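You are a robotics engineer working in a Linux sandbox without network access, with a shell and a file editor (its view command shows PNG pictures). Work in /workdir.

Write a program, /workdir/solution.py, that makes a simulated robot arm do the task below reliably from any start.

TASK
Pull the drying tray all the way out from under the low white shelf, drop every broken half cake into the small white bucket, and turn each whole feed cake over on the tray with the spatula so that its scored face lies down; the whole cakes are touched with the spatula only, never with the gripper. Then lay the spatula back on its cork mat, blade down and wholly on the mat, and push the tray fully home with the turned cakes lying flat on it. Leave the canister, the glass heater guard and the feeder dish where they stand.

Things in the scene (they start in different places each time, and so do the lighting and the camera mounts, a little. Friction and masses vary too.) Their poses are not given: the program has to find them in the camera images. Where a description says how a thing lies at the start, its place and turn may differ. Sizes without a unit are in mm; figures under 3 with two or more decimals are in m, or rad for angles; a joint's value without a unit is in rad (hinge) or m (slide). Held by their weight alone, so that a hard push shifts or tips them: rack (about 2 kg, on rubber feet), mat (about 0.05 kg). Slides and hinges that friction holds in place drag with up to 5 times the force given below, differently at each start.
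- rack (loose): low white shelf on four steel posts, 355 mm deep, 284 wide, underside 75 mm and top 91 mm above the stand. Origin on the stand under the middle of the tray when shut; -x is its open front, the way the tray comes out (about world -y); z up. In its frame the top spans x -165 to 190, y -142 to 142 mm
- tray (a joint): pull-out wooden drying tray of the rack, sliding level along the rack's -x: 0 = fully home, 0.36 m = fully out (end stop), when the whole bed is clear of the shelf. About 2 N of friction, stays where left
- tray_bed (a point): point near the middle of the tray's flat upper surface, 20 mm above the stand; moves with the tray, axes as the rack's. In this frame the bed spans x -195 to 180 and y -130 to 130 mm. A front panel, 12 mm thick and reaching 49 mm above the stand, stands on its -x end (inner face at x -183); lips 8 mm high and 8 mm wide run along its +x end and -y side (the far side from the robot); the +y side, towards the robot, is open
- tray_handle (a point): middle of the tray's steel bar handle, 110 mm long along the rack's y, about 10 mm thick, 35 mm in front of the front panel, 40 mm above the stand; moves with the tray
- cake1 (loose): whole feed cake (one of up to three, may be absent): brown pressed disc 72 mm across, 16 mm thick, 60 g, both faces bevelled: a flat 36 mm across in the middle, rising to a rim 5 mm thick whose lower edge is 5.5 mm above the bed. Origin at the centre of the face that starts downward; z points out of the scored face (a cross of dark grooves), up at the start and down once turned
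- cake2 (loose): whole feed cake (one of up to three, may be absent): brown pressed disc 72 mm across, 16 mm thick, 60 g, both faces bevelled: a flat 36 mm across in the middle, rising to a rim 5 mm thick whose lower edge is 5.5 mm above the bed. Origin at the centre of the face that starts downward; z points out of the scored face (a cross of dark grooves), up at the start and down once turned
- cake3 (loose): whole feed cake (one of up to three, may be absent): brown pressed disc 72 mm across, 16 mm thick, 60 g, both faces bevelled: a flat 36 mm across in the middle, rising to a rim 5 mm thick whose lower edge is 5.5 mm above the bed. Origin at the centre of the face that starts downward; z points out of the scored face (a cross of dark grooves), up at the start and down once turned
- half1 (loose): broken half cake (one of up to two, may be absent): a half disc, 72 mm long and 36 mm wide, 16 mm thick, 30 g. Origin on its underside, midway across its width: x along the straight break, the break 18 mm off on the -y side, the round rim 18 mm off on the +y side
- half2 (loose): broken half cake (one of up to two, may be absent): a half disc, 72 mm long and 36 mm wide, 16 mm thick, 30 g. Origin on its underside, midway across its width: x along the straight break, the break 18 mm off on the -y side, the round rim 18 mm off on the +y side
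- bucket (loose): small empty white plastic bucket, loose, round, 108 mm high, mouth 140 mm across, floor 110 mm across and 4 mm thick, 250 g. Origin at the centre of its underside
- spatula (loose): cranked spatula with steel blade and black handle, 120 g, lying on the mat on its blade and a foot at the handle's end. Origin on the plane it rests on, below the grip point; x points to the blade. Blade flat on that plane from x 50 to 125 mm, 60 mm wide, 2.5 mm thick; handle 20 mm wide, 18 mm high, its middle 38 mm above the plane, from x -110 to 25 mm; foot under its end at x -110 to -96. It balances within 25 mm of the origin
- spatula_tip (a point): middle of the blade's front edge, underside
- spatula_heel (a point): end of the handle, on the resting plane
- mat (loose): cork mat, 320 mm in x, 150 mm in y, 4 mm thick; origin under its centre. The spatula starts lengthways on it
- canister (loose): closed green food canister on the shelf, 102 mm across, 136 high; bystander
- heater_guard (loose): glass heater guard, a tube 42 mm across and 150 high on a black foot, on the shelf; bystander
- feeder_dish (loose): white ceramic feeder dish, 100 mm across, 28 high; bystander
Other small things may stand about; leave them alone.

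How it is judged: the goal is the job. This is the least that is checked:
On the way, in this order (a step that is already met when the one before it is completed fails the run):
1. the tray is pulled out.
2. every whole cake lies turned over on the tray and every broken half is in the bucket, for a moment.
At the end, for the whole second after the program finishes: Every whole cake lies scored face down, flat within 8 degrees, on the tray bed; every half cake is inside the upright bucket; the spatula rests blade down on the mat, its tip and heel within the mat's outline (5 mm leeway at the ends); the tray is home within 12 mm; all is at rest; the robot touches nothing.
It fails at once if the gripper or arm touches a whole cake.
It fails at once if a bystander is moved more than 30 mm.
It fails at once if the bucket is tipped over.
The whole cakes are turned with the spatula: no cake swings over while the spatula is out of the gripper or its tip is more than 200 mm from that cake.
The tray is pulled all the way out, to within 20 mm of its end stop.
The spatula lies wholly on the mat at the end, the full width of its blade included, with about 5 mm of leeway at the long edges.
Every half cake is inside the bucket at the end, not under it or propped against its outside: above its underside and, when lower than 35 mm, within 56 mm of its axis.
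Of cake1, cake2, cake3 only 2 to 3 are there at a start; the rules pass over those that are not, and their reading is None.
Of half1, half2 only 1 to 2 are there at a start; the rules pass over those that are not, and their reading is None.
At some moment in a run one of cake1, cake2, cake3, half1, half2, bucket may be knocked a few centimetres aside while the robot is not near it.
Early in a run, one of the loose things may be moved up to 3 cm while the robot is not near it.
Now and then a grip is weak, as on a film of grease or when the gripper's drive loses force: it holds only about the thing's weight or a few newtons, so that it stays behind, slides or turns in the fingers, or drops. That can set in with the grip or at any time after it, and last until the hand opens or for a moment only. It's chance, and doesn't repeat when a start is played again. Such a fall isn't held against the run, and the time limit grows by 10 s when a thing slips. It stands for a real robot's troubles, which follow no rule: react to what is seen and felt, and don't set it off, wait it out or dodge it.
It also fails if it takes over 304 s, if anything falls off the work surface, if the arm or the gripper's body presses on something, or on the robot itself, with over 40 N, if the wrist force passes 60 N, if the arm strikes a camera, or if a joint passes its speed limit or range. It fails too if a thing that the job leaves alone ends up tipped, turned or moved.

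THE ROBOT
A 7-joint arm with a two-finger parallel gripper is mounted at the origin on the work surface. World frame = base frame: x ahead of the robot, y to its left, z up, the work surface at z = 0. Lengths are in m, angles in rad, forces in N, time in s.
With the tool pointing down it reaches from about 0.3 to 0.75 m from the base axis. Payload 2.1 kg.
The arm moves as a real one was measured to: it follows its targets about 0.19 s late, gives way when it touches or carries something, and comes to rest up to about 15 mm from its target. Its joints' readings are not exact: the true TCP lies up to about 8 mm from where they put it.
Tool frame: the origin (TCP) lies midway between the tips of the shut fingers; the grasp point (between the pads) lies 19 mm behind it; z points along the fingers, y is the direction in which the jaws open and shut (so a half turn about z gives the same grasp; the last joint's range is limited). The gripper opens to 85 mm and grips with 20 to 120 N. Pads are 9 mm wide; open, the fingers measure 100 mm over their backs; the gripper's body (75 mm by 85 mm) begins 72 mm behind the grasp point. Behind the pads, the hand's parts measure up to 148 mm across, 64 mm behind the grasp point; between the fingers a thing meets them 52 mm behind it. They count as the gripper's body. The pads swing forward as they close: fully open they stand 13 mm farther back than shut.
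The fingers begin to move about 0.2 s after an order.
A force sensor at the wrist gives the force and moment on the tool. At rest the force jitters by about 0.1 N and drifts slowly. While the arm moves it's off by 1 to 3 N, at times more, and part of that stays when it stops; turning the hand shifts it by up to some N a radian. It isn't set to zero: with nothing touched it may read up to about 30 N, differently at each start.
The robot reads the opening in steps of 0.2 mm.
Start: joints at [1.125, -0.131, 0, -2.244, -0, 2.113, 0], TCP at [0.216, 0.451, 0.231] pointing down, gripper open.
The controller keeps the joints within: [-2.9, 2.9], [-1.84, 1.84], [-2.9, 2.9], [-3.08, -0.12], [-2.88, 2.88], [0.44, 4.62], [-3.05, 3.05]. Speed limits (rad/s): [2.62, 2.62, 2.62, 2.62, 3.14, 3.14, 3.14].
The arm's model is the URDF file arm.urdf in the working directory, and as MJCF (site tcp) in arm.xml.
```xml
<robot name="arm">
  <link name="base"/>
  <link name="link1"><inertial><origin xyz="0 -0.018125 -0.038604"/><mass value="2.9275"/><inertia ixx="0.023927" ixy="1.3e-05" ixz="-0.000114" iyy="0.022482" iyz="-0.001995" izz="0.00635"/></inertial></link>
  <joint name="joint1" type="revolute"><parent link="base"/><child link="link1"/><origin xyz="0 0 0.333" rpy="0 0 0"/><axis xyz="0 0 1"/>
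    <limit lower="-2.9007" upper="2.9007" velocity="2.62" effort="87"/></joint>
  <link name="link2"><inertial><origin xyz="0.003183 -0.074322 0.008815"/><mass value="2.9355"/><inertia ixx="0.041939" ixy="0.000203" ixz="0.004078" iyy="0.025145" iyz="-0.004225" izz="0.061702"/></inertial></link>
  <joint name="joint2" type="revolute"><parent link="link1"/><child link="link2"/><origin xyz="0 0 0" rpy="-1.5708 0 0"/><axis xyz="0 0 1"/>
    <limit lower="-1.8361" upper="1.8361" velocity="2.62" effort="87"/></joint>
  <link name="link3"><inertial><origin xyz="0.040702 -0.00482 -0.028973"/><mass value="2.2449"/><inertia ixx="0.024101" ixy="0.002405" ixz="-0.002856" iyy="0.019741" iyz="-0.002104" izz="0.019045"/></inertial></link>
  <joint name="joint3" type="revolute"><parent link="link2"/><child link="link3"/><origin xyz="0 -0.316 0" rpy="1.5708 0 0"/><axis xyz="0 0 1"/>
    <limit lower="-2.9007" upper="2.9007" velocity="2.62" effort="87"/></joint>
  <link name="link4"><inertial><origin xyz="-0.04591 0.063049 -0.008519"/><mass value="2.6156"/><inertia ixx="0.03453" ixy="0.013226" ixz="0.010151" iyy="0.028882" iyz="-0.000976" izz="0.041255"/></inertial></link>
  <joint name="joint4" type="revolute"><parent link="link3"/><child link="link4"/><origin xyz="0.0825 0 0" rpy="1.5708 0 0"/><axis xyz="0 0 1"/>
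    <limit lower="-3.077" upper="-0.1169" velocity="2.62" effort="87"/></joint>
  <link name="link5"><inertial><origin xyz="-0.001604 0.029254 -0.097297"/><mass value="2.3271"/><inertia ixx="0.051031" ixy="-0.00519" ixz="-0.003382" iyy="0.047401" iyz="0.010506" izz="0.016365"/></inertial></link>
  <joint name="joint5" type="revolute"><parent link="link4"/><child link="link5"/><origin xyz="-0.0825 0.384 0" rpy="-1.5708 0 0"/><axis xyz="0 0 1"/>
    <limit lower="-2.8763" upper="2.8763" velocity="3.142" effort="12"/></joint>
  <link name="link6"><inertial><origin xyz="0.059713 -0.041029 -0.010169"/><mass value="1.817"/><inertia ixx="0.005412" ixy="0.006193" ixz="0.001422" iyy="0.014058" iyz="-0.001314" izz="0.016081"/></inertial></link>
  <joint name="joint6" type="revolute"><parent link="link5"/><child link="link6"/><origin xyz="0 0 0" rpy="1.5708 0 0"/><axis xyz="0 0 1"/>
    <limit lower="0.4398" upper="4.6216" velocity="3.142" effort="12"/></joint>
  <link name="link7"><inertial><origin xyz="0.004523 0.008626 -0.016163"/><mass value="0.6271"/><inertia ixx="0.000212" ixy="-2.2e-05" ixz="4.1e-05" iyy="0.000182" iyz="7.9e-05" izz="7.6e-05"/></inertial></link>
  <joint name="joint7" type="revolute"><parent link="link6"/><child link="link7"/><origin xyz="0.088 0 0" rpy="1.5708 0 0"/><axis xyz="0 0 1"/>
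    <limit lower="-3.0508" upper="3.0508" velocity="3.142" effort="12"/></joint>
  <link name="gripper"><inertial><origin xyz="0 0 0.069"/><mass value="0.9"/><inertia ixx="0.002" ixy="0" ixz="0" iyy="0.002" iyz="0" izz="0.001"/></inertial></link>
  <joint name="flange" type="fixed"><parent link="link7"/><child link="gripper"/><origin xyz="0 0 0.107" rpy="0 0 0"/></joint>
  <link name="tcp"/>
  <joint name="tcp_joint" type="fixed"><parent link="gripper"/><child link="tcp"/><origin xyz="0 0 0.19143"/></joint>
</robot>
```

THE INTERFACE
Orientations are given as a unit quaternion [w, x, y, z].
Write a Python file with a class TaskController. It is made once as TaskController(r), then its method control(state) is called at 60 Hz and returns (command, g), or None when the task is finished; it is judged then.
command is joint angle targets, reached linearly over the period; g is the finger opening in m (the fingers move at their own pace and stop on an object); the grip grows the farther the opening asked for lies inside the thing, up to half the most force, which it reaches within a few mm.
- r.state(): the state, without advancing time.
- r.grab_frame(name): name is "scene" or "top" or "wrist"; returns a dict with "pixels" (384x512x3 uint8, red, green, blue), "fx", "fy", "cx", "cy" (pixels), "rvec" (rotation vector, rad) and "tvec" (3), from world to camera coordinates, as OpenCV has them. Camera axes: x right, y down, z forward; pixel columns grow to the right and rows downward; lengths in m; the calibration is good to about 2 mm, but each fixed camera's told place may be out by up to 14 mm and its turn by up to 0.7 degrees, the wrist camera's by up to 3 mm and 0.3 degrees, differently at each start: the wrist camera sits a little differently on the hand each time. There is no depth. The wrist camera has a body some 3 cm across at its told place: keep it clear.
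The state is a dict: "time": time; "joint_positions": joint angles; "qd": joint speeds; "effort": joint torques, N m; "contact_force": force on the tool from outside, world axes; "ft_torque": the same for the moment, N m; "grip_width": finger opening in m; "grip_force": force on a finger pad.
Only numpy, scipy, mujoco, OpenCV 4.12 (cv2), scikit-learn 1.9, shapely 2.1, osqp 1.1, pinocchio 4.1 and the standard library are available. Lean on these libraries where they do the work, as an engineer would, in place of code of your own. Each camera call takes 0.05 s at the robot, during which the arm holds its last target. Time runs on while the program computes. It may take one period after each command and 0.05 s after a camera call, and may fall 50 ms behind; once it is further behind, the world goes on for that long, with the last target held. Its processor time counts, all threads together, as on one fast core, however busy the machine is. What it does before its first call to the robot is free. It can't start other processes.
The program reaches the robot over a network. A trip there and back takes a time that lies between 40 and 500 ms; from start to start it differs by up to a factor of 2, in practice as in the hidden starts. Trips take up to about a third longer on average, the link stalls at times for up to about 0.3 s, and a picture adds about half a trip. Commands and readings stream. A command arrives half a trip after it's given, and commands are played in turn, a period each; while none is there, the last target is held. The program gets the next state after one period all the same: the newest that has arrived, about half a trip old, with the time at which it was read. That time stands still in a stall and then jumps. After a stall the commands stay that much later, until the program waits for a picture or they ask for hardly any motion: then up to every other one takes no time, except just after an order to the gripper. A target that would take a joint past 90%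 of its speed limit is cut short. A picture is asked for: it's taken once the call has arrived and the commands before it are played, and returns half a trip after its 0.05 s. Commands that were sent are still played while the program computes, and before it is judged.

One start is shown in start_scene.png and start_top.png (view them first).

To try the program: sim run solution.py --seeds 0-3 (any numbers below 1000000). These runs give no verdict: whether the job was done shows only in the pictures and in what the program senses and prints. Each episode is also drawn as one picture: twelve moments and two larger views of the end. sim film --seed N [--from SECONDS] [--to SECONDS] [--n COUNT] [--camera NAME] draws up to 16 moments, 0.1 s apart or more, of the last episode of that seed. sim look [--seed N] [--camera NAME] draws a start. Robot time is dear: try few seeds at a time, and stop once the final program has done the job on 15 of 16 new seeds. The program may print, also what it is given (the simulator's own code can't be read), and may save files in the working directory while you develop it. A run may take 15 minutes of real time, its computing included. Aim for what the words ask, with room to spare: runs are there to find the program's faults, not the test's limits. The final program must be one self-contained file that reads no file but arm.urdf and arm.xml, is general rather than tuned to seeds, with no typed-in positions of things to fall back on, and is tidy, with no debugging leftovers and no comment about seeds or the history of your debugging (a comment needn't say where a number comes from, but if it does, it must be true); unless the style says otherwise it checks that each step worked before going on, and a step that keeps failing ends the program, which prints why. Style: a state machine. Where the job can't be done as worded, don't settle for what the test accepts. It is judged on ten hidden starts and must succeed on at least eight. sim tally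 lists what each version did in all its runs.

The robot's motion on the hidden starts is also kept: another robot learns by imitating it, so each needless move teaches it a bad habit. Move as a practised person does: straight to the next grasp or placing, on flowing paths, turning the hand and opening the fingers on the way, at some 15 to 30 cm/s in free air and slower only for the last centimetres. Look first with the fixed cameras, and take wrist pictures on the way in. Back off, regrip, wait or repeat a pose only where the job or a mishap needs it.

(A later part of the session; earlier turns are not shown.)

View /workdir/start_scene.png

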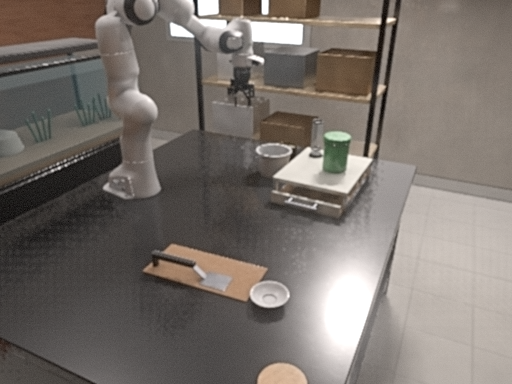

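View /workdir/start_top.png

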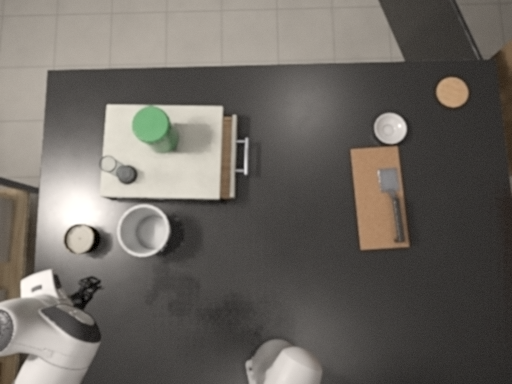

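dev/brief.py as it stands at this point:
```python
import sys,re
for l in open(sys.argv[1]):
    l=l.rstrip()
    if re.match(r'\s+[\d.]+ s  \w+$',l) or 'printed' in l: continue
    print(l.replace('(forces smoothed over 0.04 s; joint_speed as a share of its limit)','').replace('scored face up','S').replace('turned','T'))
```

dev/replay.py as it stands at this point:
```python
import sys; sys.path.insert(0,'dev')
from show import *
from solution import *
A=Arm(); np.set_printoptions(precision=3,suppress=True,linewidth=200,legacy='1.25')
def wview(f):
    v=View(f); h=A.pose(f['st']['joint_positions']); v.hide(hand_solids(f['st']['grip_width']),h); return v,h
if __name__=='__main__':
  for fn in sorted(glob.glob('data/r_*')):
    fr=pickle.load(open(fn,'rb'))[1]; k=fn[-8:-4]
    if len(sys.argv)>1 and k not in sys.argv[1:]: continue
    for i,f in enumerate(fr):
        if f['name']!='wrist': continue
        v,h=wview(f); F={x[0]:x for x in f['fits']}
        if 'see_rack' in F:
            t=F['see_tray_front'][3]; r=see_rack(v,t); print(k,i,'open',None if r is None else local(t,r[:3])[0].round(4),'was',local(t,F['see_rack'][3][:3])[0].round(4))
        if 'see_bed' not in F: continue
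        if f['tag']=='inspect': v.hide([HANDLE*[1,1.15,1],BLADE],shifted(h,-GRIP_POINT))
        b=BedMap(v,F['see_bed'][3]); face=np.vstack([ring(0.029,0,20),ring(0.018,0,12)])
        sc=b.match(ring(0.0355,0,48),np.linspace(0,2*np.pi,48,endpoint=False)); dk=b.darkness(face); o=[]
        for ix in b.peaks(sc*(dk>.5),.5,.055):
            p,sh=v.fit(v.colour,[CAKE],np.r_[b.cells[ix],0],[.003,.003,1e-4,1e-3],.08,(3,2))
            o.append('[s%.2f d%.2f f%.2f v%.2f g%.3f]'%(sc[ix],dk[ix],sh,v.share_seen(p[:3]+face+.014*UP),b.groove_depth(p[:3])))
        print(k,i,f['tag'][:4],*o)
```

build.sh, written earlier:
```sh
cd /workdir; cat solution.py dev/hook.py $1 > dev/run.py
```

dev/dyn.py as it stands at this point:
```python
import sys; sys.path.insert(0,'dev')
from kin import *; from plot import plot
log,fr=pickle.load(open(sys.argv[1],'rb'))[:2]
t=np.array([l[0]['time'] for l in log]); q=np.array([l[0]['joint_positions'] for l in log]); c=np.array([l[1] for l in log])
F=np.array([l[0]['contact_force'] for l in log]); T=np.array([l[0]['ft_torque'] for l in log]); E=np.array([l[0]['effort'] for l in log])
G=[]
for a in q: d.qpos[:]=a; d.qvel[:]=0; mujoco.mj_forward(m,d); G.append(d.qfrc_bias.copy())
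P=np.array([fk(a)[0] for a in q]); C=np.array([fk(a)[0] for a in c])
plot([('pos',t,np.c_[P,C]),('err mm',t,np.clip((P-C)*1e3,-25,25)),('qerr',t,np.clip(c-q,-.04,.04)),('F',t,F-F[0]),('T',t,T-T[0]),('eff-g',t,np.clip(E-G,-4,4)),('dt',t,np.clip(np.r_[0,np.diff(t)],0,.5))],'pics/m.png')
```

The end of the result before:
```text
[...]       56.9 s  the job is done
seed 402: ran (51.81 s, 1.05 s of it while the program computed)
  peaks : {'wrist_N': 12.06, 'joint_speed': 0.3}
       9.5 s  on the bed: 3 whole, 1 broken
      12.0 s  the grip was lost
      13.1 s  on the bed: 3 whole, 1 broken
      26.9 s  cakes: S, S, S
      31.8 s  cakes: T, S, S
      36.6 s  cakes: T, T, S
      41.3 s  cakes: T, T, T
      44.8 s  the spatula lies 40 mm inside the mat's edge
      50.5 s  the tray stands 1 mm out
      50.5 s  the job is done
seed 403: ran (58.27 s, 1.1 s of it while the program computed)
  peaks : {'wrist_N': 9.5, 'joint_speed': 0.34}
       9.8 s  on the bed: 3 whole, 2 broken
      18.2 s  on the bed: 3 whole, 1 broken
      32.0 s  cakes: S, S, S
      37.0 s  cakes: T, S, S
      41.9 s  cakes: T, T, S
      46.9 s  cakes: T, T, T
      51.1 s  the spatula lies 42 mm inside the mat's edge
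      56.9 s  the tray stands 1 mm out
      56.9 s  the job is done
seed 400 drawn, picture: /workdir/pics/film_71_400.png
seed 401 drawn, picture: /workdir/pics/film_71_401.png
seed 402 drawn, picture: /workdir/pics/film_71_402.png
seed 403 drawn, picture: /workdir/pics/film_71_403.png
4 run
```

```bash
cd /workdir && cat > dev/check.py <<'E'
import sys,re,subprocess,cv2,numpy as np
txt=open(sys.argv[1]).read(); rows=[]
for m in re.finditer(r'seed (\d+): ran(.*?)(?=\nseed \d+)',txt,re.S):
    s,body=m.groups(); t=float(re.findall(r'([\d.]+) s  grip_handle',body)[-1]); ti=float(re.findall(r'([\d.]+) s  cakes',body)[-1]) if 'cakes' in body else t
    def film(t,cam):
        p=subprocess.run(f'sim film --seed {s} --from {t:.1f} --to {t+.1:.1f} --n 1 --camera {cam}',shell=True,capture_output=True,text=True).stdout.split()[-1]; return cv2.imread(p)
    a,b=film(t-.3,'top'),film(ti+.2,'wrist'); e=cv2.imread(re.search(rf'seed {s} drawn, picture: (\S+)',txt).group(1))[675:]
    if not rows: print(a.shape,b.shape)
    h,w=a.shape[:2]; a=a[int(h*.15):int(h*.8),int(w*.1):int(w*.85)]
    r=np.hstack([cv2.resize(x,(W,330),interpolation=cv2.INTER_CUBIC) for x,W in((a,510),(b,440),(e[:,:600],440),(e[60:380,650:1150],515))]); cv2.putText(r,s,(5,320),0,.8,(0,255,255),2); rows.append(r)
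cv2.imwrite('pics/m.png',np.vstack(rows))
E
python dev/check.py /tmp/v1.txt
```

View /workdir/pics/m.png

```text
(450, 1200, 3) (450, 1200, 3)
```

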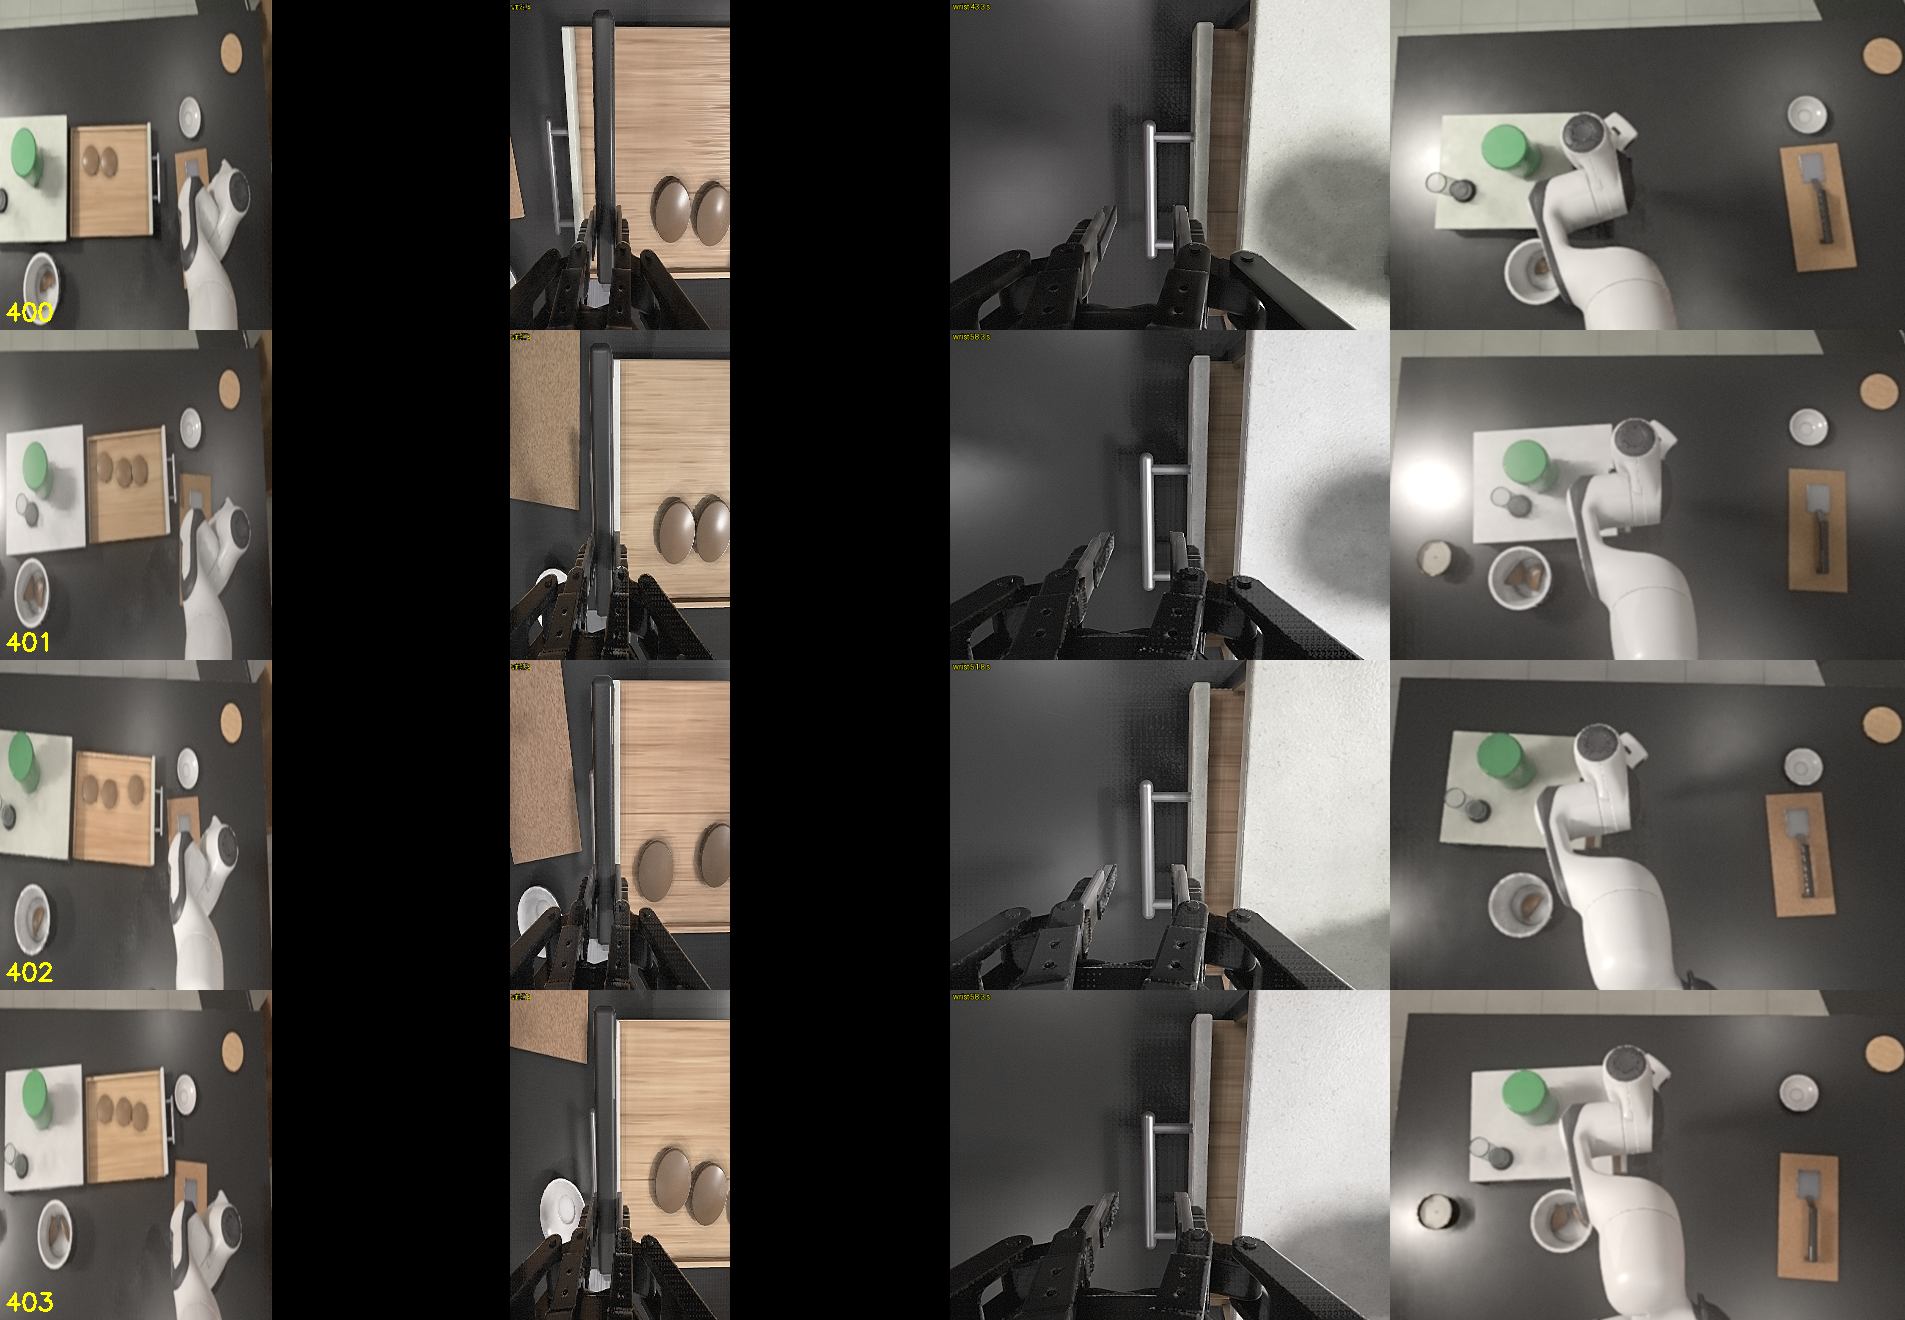

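```bash
cd /workdir && sed -i 's/return cv2.imread(p)/return cv2.imread(p)[:,:600]/; s/a=a\[int(h\*.15):int(h\*.8),int(w\*.1):int(w\*.85)\]/a=a[int(h*.2):int(h*.75),int(w*.2):int(w*.85)]/' dev/check.py; sim run solution.py --seeds 404-407 > /tmp/v2.txt 2>&1; python dev/brief.py /tmp/v2.txt | grep -v drawn; python dev/check.py /tmp/v2.txt; sim tally | tail -2
```

View /workdir/pics/m.png

```text
seed 404: ran (58.78 s, 0.92 s of it while the program computed)
  peaks : {'wrist_N': 10.81, 'joint_speed': 0.28}
       9.8 s  on the bed: 2 whole, 1 broken
      22.1 s  the grip has gone slack
      29.2 s  the grip has gone slack
      38.0 s  cakes: S, S
      43.0 s  cakes: T, S
      47.8 s  cakes: T, T
      51.6 s  the spatula lies 42 mm inside the mat's edge
      57.4 s  the tray stands 1 mm out
      57.4 s  the job is done
seed 405: ran (49.18 s, 0.97 s of it while the program computed)
  peaks : {'wrist_N': 10.92, 'joint_speed': 0.37}
       9.9 s  on the bed: 3 whole, 1 broken
      23.8 s  cakes: S, S, S
      28.7 s  cakes: T, S, S
      33.7 s  cakes: T, T, S
      38.6 s  cakes: T, T, T
      42.0 s  the spatula lies 41 mm inside the mat's edge
      47.8 s  the tray stands 1 mm out
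      47.8 s  the job is done
seed 406: ran (53.44 s, 0.9 s of it while the program computed)
  peaks : {'wrist_N': 12.22, 'joint_speed': 0.29}
       9.5 s  on the bed: 2 whole, 2 broken
      18.7 s  on the bed: 2 whole, 1 broken
      33.0 s  cakes: S, S
      37.9 s  cakes: T, S
      42.8 s  cakes: T, T
      46.5 s  the spatula lies 41 mm inside the mat's edge
      52.1 s  the tray stands 1 mm out
      52.1 s  the job is done
seed 407: ran (44.82 s, 0.75 s of it while the program computed)
  peaks : {'wrist_N': 8.87, 'joint_speed': 0.34}
      10.3 s  on the bed: 2 whole, 1 broken
      24.5 s  cakes: S, S
      29.4 s  cakes: T, S
      34.3 s  cakes: T, T
      37.8 s  the spatula lies 39 mm inside the mat's edge
      43.4 s  the tray stands 1 mm out
      43.4 s  the job is done
4 run
(450, 600, 3) (450, 600, 3)
version 25, solution.py: 4 runs, on seeds 301,304-306; peak wrist force 12 N, highest fall 85 mm, largest shift of a thing to be left alone 1 mm
version 26, solution.py as it stands: 8 runs, on seeds 400-407; peak wrist force 12 N, highest fall 85 mm, largest shift of a thing to be left alone 1 mm
```

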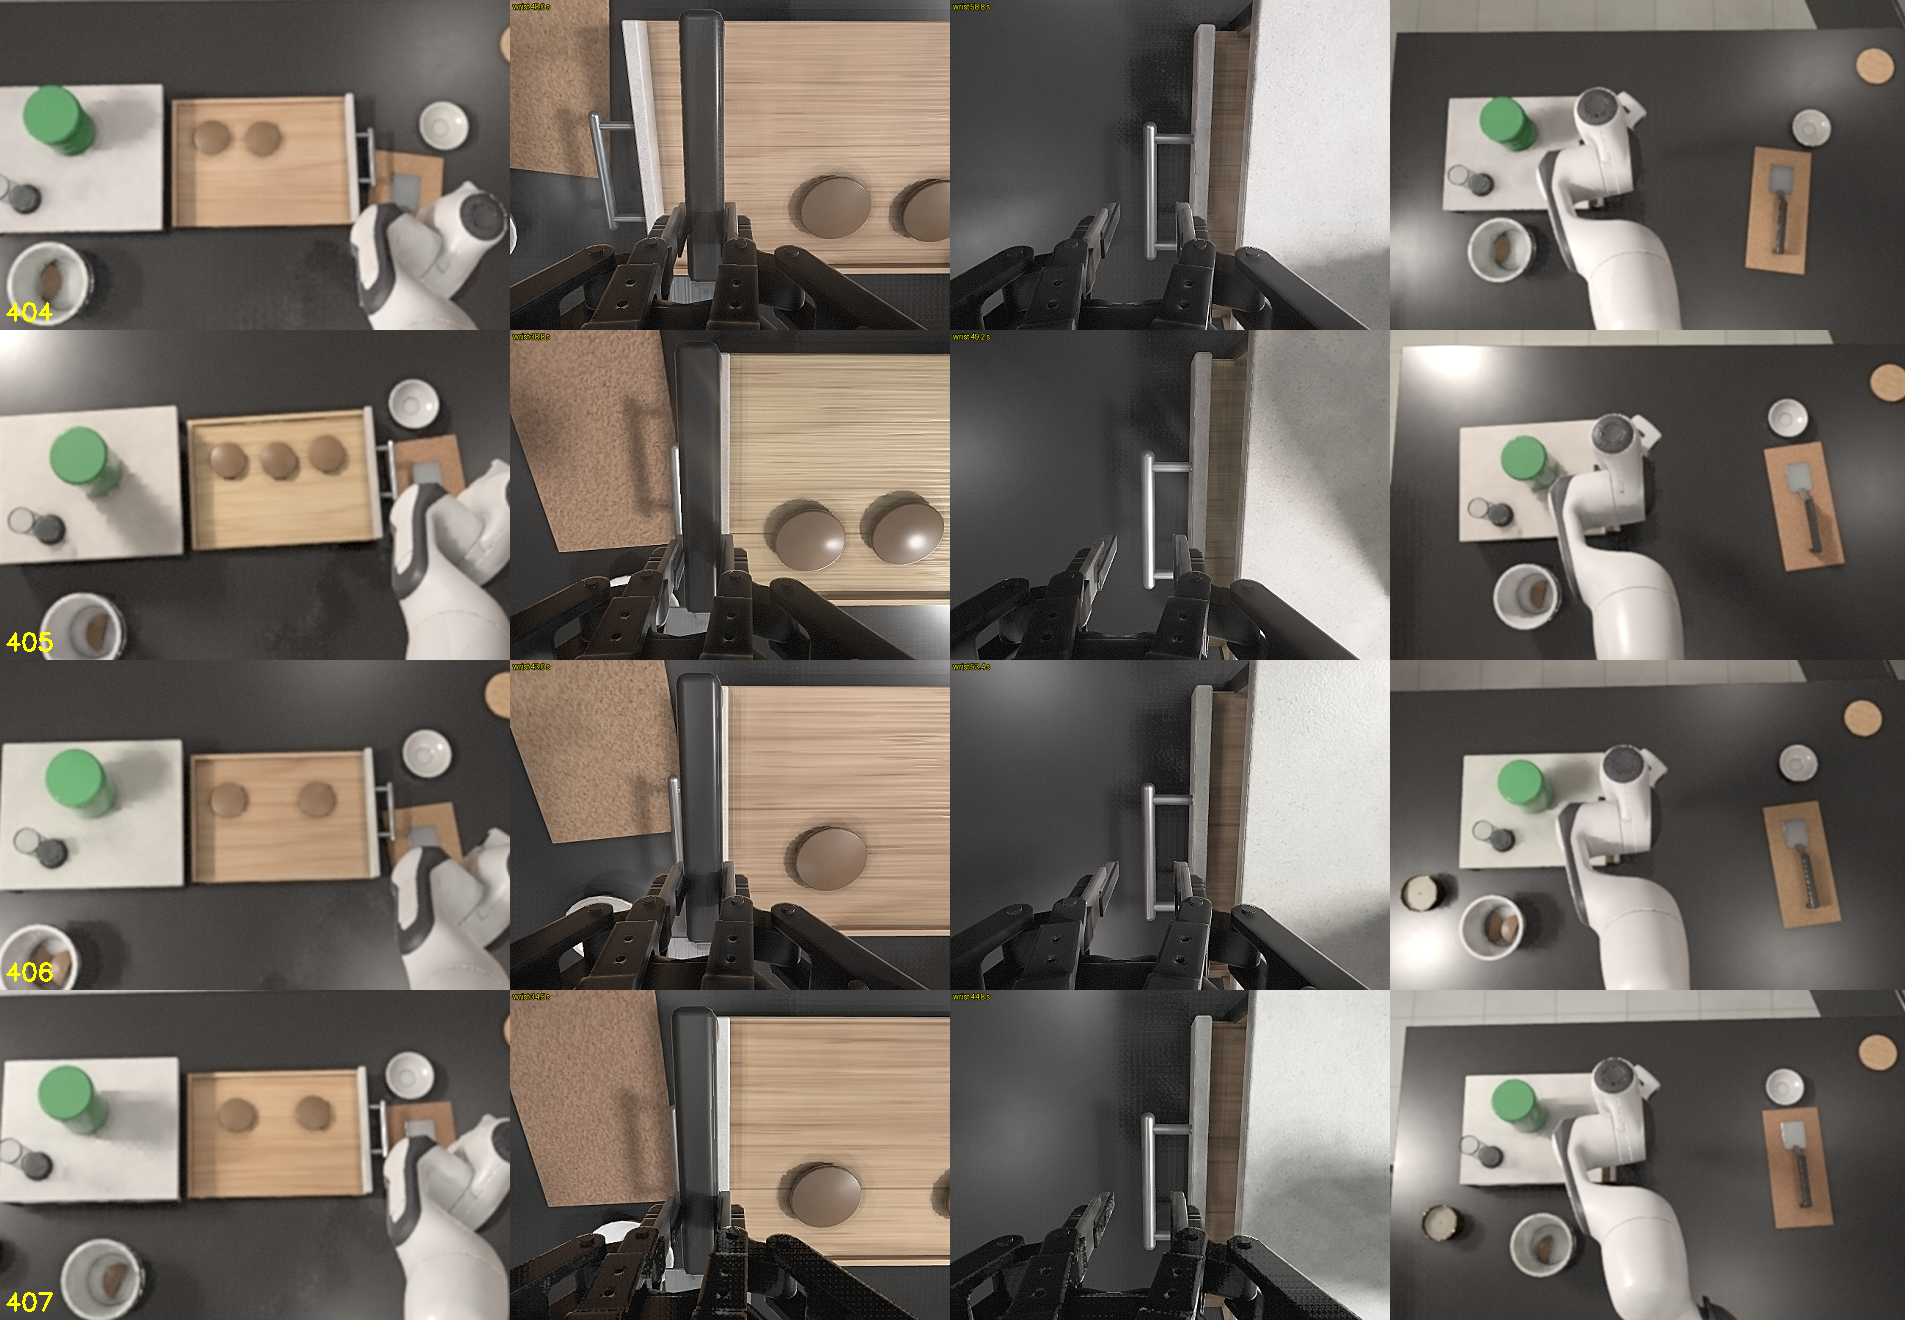

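```bash
cd /workdir && grep -B2 -A3 "slack$" /tmp/v2.txt; sh dev/build.sh; (sim run dev/run.py --seeds 404 > /tmp/a.txt 2>&1 & sim run solution.py --seeds 408-411 > /tmp/v3.txt 2>&1; wait); python dev/brief.py /tmp/a.txt; python dev/brief.py /tmp/v3.txt | grep -v drawn; python dev/check.py /tmp/v3.txt; python - <<'E'
import sys; sys.path.insert(0,'dev')
from replay import *
log=pickle.load(open(sorted(glob.glob('data/r_*'))[-1],'rb'))[0]
G=np.array([l[0]['grip_force'] for l in log if l[4] in('pick_spatula','inspect','flip','slack_spatula')]); i=np.argmax(G>5); print(G[i-3:i+50].round(),G[i+10:].min())
E
```

View /workdir/pics/m.png

```text
      16.2 s  pick_spatula
      21.6 s  inspect
      22.1 s  the grip has gone slack
      22.1 s  slack_spatula
      23.0 s  lay_spatula
      25.9 s  pick_spatula
      29.1 s  inspect
      29.2 s  the grip has gone slack
      29.2 s  slack_spatula
      30.2 s  lay_spatula
      32.5 s  pick_spatula
seed 404: ran (44.54 s, 0.81 s of it while the program computed)
  peaks : {'wrist_N': 10.91, 'joint_speed': 0.28}
       9.7 s  on the bed: 2 whole, 1 broken
      23.6 s  cakes: S, S
      28.4 s  cakes: T, S
      33.2 s  cakes: T, T
      37.0 s  the spatula lies 42 mm inside the mat's edge
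      42.8 s  the tray stands 1 mm out
      42.8 s  the job is done
    saved data/r_06084325_3438.pkl
seed 404 drawn, picture: /workdir/pics/film_76_404.png
1 run
seed 408: ran (54.13 s, 0.89 s of it while the program computed)
  peaks : {'wrist_N': 10.81, 'joint_speed': 0.43}
       9.6 s  on the bed: 2 whole, 2 broken
      18.7 s  on the bed: 2 whole, 1 broken
      33.9 s  cakes: S, S
      38.8 s  cakes: T, S
      43.7 s  cakes: T, T
      47.1 s  the spatula lies 37 mm inside the mat's edge
      52.8 s  the tray stands 1 mm out
      52.8 s  the job is done
seed 409: ran (51.86 s, 1.02 s of it while the program computed)
  peaks : {'wrist_N': 11.82, 'joint_speed': 0.4}
      10.0 s  on the bed: 3 whole, 1 broken
      26.5 s  cakes: S, S, S
      31.3 s  cakes: T, S, S
      36.5 s  cakes: T, T, S
      41.4 s  cakes: T, T, T
      44.9 s  the spatula lies 36 mm inside the mat's edge
      50.5 s  the tray stands 1 mm out
      50.5 s  the job is done
seed 410: ran (57.23 s, 1.05 s of it while the program computed)
  peaks : {'wrist_N': 13.07, 'joint_speed': 0.38}
       9.3 s  on the bed: 3 whole, 2 broken
      18.4 s  on the bed: 3 whole, 1 broken
      32.5 s  cakes: S, S, S
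      37.3 s  cakes: T, S, S
      42.0 s  cakes: T, T, S
      46.8 s  cakes: T, T, T
      50.3 s  the spatula lies 41 mm inside the mat's edge
      55.9 s  the tray stands 1 mm out
      55.9 s  the job is done
seed 411: ran (43.83 s, 0.72 s of it while the program computed)
  peaks : {'wrist_N': 7.51, 'joint_speed': 0.33}
       9.2 s  on the bed: 2 whole, 1 broken
      23.3 s  cakes: S, S
      28.1 s  cakes: T, S
      33.1 s  cakes: T, T
      36.7 s  the spatula lies 40 mm inside the mat's edge
      42.4 s  the tray stands 1 mm out
      42.4 s  the job is done
4 run
(450, 600, 3) (450, 600, 3)
[ 0.  0.  2. 58. 59. 59. 59. 59. 59. 59. 59. 59. 59. 59. 59. 59. 59. 59. 59. 59. 59. 59. 59. 59. 59. 59. 59. 59. 59. 59. 59. 59. 59. 59. 59. 59. 59. 59. 59. 59. 59. 59. 59. 59. 59. 59. 59. 59. 59.
 59. 59. 59. 59.] 58.8524836099532
```

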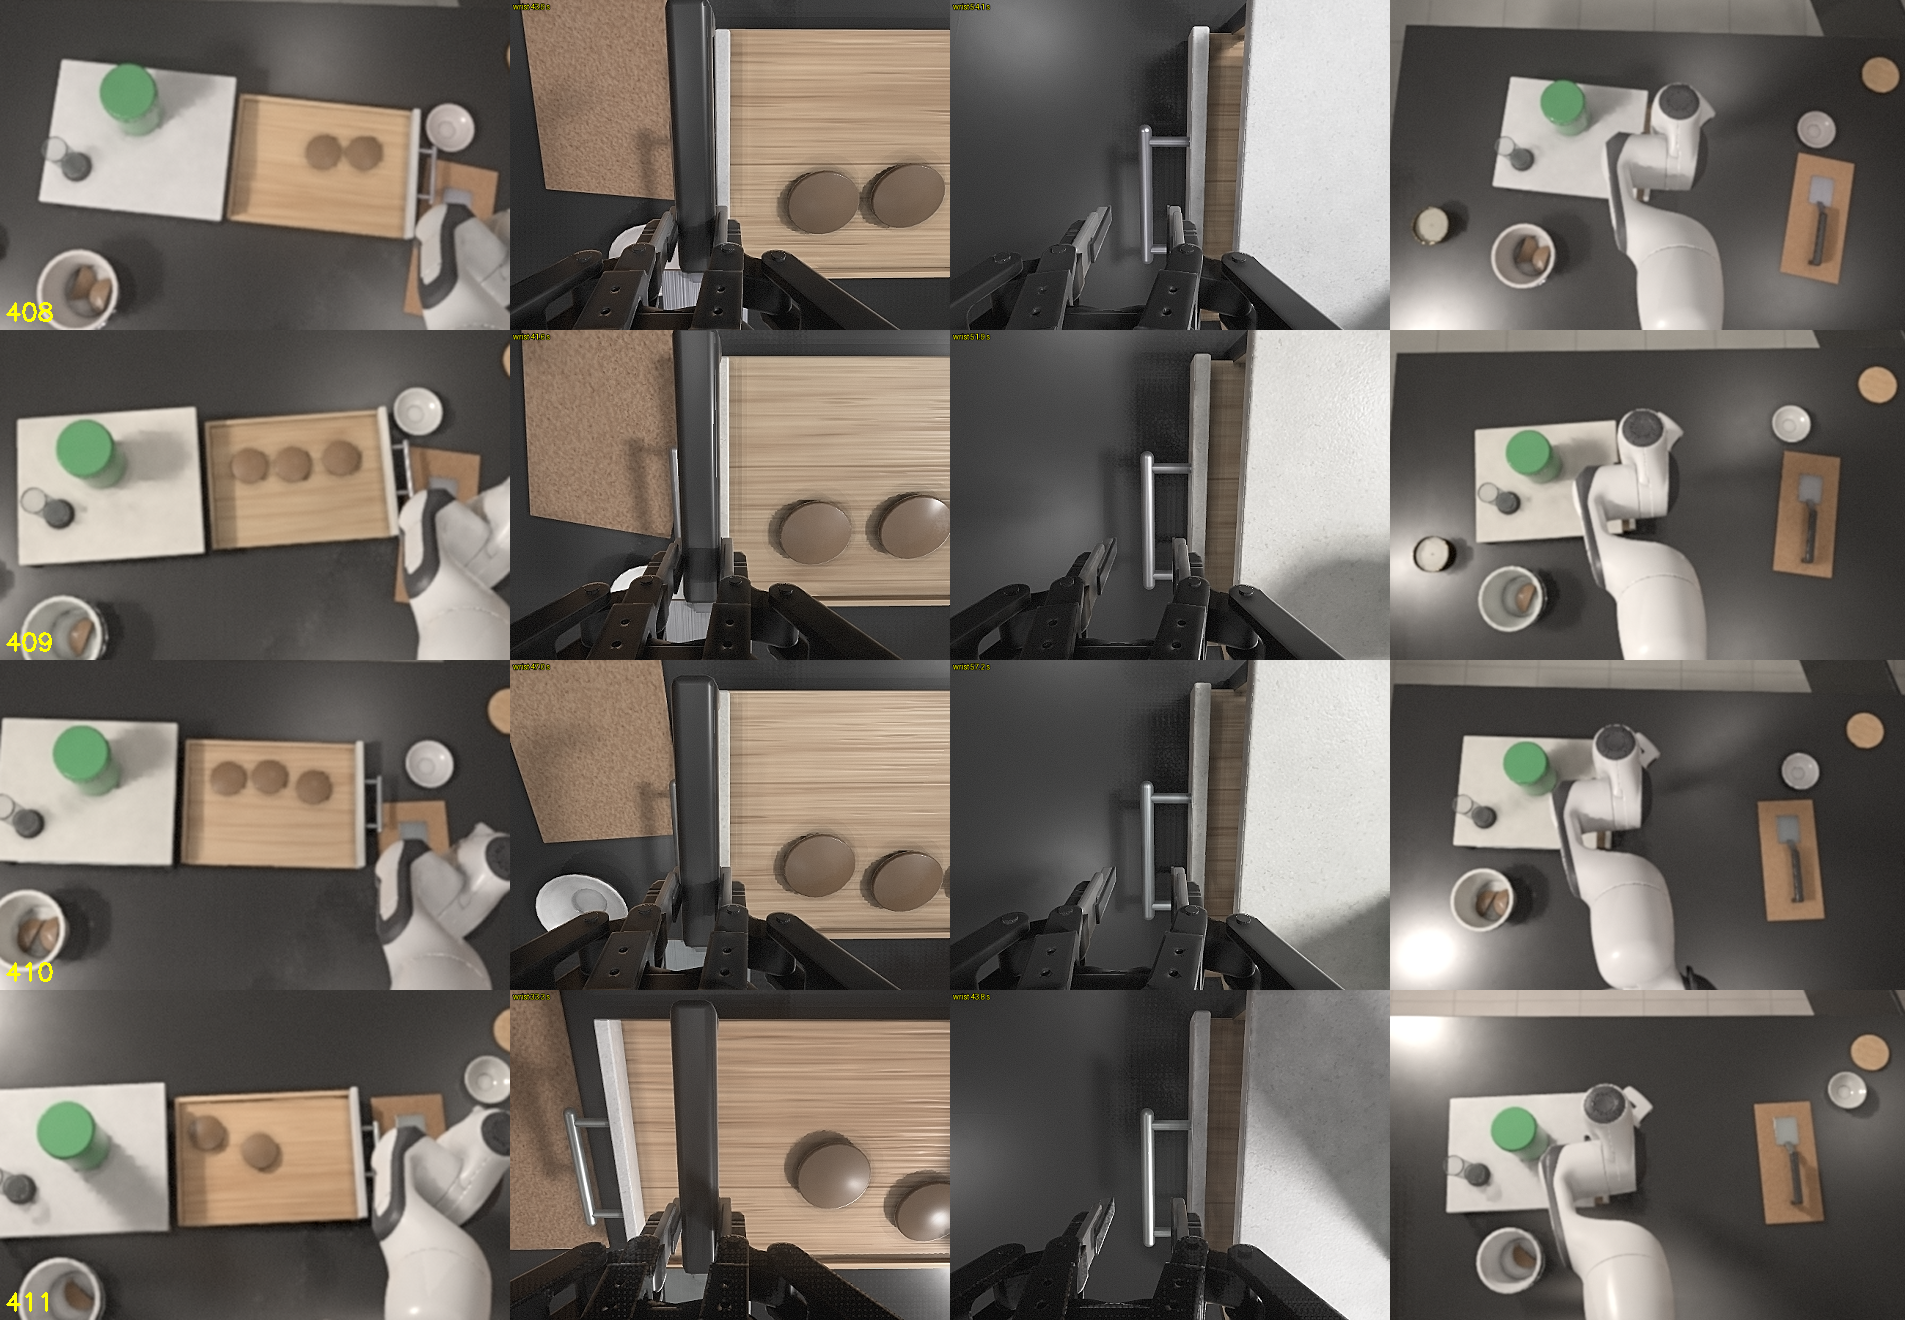

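```bash
cd /workdir && sim run solution.py --seeds 412-415 > /tmp/v4.txt 2>&1; python dev/brief.py /tmp/v4.txt | grep -v drawn; python dev/check.py /tmp/v4.txt; sim tally | tail -22; md5sum solution.py; grep -nE "open\(|seed|dbg|print\(" solution.py
```

View /workdir/pics/m.png

```text
seed 412: ran (56.88 s, 1.04 s of it while the program computed)
  peaks : {'wrist_N': 12.45, 'joint_speed': 0.37}
       9.4 s  on the bed: 2 whole, 1 broken
      24.0 s  cakes: S, S
      28.8 s  cakes: T, S
      33.8 s  cakes: T, T
      33.8 s  a half is left on the tray
      39.0 s  on the bed: 2 whole, 0 broken
      45.4 s  cakes: T, T
      49.4 s  the spatula lies 40 mm inside the mat's edge
      55.5 s  the tray stands 1 mm out
      55.5 s  the job is done
seed 413: ran (53.77 s, 0.89 s of it while the program computed)
  peaks : {'wrist_N': 8.47, 'joint_speed': 0.4}
       9.7 s  on the bed: 2 whole, 2 broken
      18.7 s  on the bed: 2 whole, 1 broken
      33.4 s  cakes: S, S
      38.3 s  cakes: T, S
      43.1 s  cakes: T, T
      46.6 s  the spatula lies 36 mm inside the mat's edge
      52.4 s  the tray stands 1 mm out
      52.4 s  the job is done
seed 414: ran (52.89 s, 0.92 s of it while the program computed)
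  peaks : {'wrist_N': 9.51, 'joint_speed': 0.3}
       9.5 s  on the bed: 2 whole, 2 broken
      18.6 s  on the bed: 2 whole, 1 broken
      32.5 s  cakes: S, S
      37.4 s  cakes: T, S
      42.2 s  cakes: T, T
      46.0 s  the spatula lies 41 mm inside the mat's edge
      51.5 s  the tray stands 1 mm out
      51.5 s  the job is done
seed 415: ran (52.16 s, 1.03 s of it while the program computed)
  peaks : {'wrist_N': 11.27, 'joint_speed': 0.35}
       9.2 s  on the bed: 2 whole, 2 broken
      17.2 s  on the bed: 2 whole, 1 broken
      31.3 s  cakes: S, S
      36.3 s  cakes: T, S
      41.2 s  cakes: T, T
      45.1 s  the spatula lies 38 mm inside the mat's edge
      50.8 s  the tray stands 1 mm out
      50.8 s  the job is done
4 run
(450, 600, 3) (450, 600, 3)
versions 1-15: 40 runs
version 16, solution.py: 4 runs, on seeds 100-103; peak wrist force 12 N, highest fall 73 mm, largest shift of a thing to be left alone 0 mm
version 17, dev/run.py: 2 runs, on seeds 101-102; peak wrist force 11 N, highest fall 85 mm, largest shift of a thing to be left alone 0 mm
version 18, dev/run.py: 4 runs, on seeds 101-102,104-105; peak wrist force 15 N, highest fall 86 mm, largest shift of a thing to be left alone 1 mm
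version 19, dev/run.py: 3 runs, on seeds 105,210,225; peak wrist force 18 N, highest fall 84 mm, largest shift of a thing to be left alone 1 mm
version 20, dev/runf6.py: 1 runs, on seeds 101; peak wrist force 11 N, highest fall 72 mm, largest shift of a thing to be left alone 0 mm
version 21, dev/run.py: 3 runs, on seeds 105,207,216; peak wrist force 11 N, highest fall 85 mm, largest shift of a thing to be left alone 1 mm
version 22, dev/runf6.py: 1 runs, on seeds 226; peak wrist force 8 N, highest fall 81 mm, largest shift of a thing to be left alone 0 mm
version 23, solution.py: 4 runs, on seeds 300-303; peak wrist force 13 N, highest fall 74 mm, largest shift of a thing to be left alone 1 mm
version 24, dev/run.py: 1 runs, on seeds 301; peak wrist force 10 N, highest fall 0 mm, largest shift of a thing to be left alone 0 mm
version 25, solution.py: 4 runs, on seeds 301,304-306; peak wrist force 12 N, highest fall 85 mm, largest shift of a thing to be left alone 1 mm
version 26, solution.py as it stands: 16 runs, on seeds 400-415; peak wrist force 13 N, highest fall 92 mm, largest shift of a thing to be left alone 2 mm
version 27, dev/run.py: 1 runs, on seeds 404; peak wrist force 11 N, highest fall 83 mm, largest shift of a thing to be left alone 2 mm
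82116d61e518c949386830cbb5524abd  solution.py
838:        print(f"{self.state['time']:6.1f} s  {text}")
```

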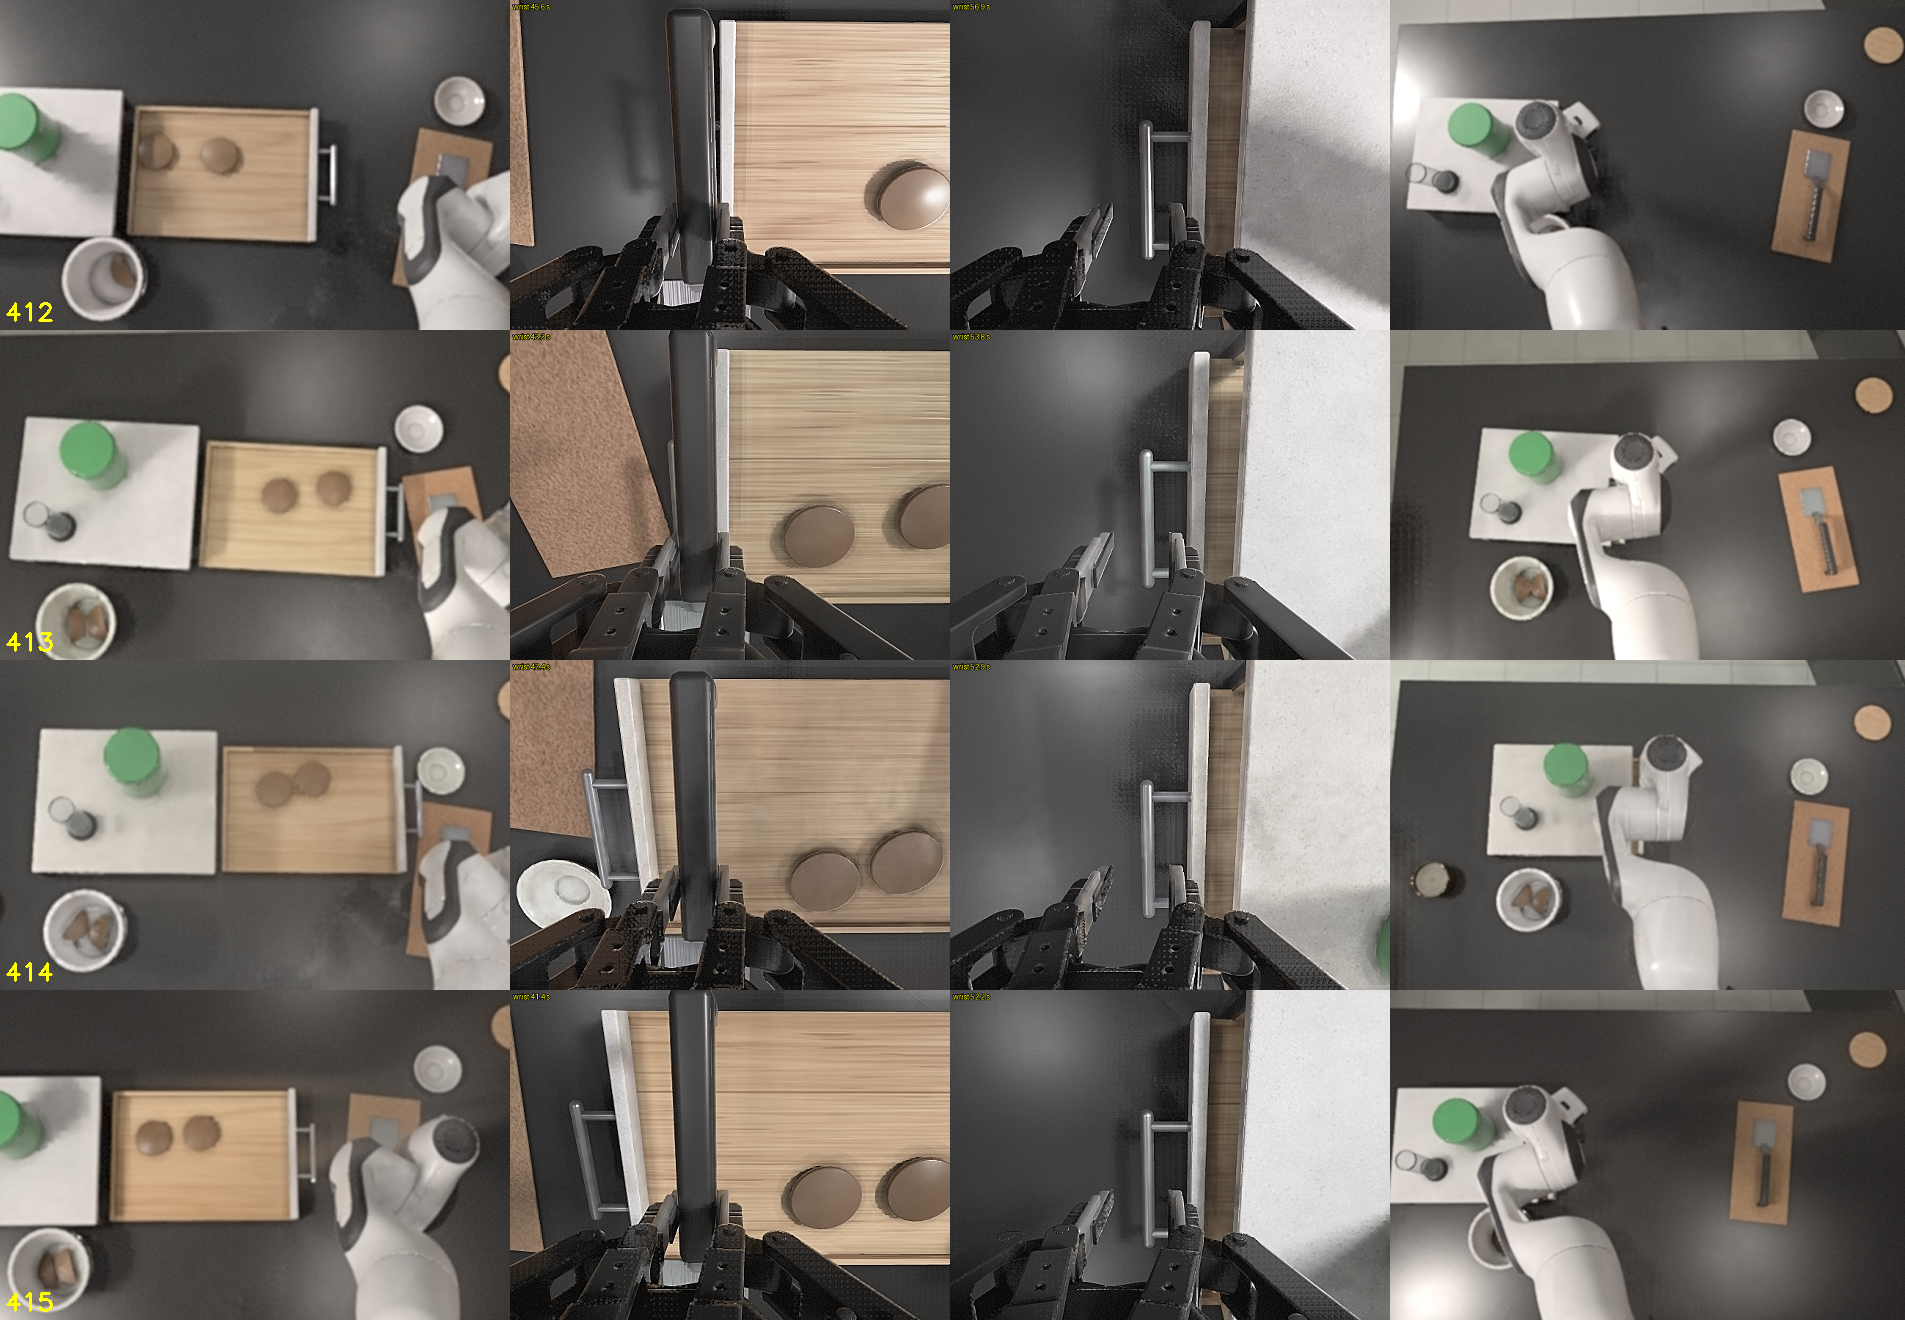

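```bash
cd /workdir && for t in 28.7 33.7 38.9; do cp $(sim film --seed 412 --from $t --to $(echo "$t+0.1"|bc -l 2>/dev/null || python -c "print($t+.1)") --n 1 --camera wrist | awk '{print $NF}') /tmp/w$t.png; done; python -c "
import cv2,numpy as np
cv2.imwrite('pics/m.png',np.hstack([cv2.imread('/tmp/w%s.png'%t)[:,:600] for t in ('28.7','33.7','38.9')]))"
```

View /workdir/pics/m.png

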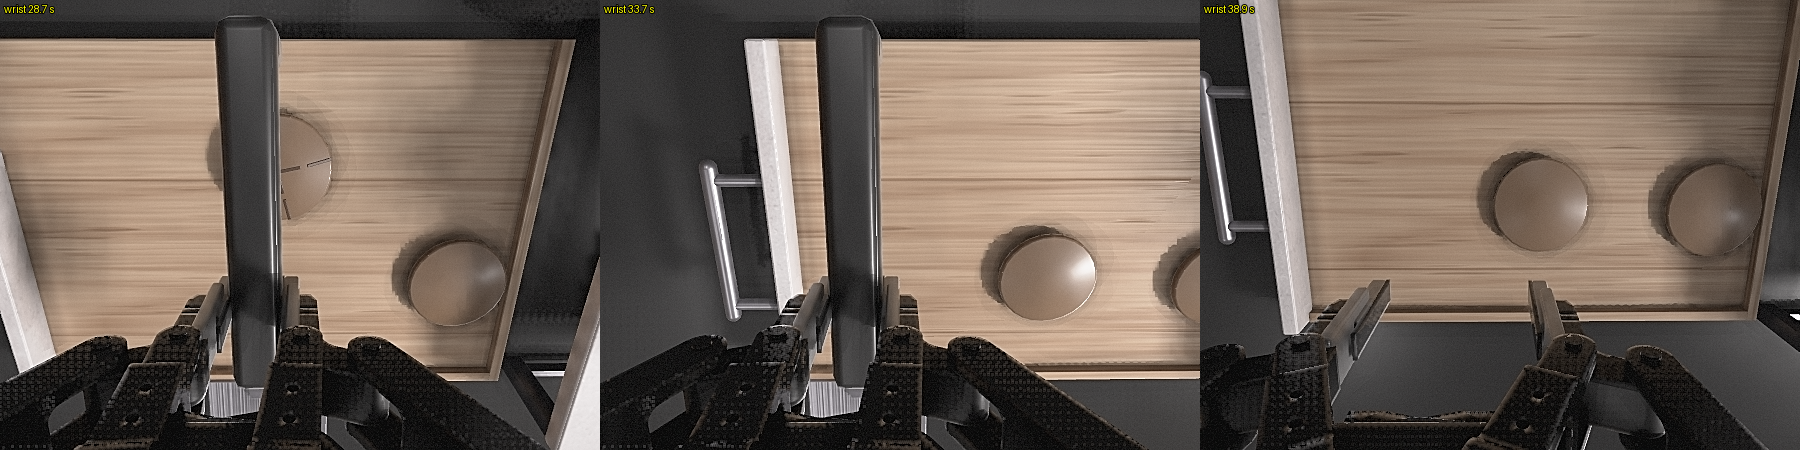

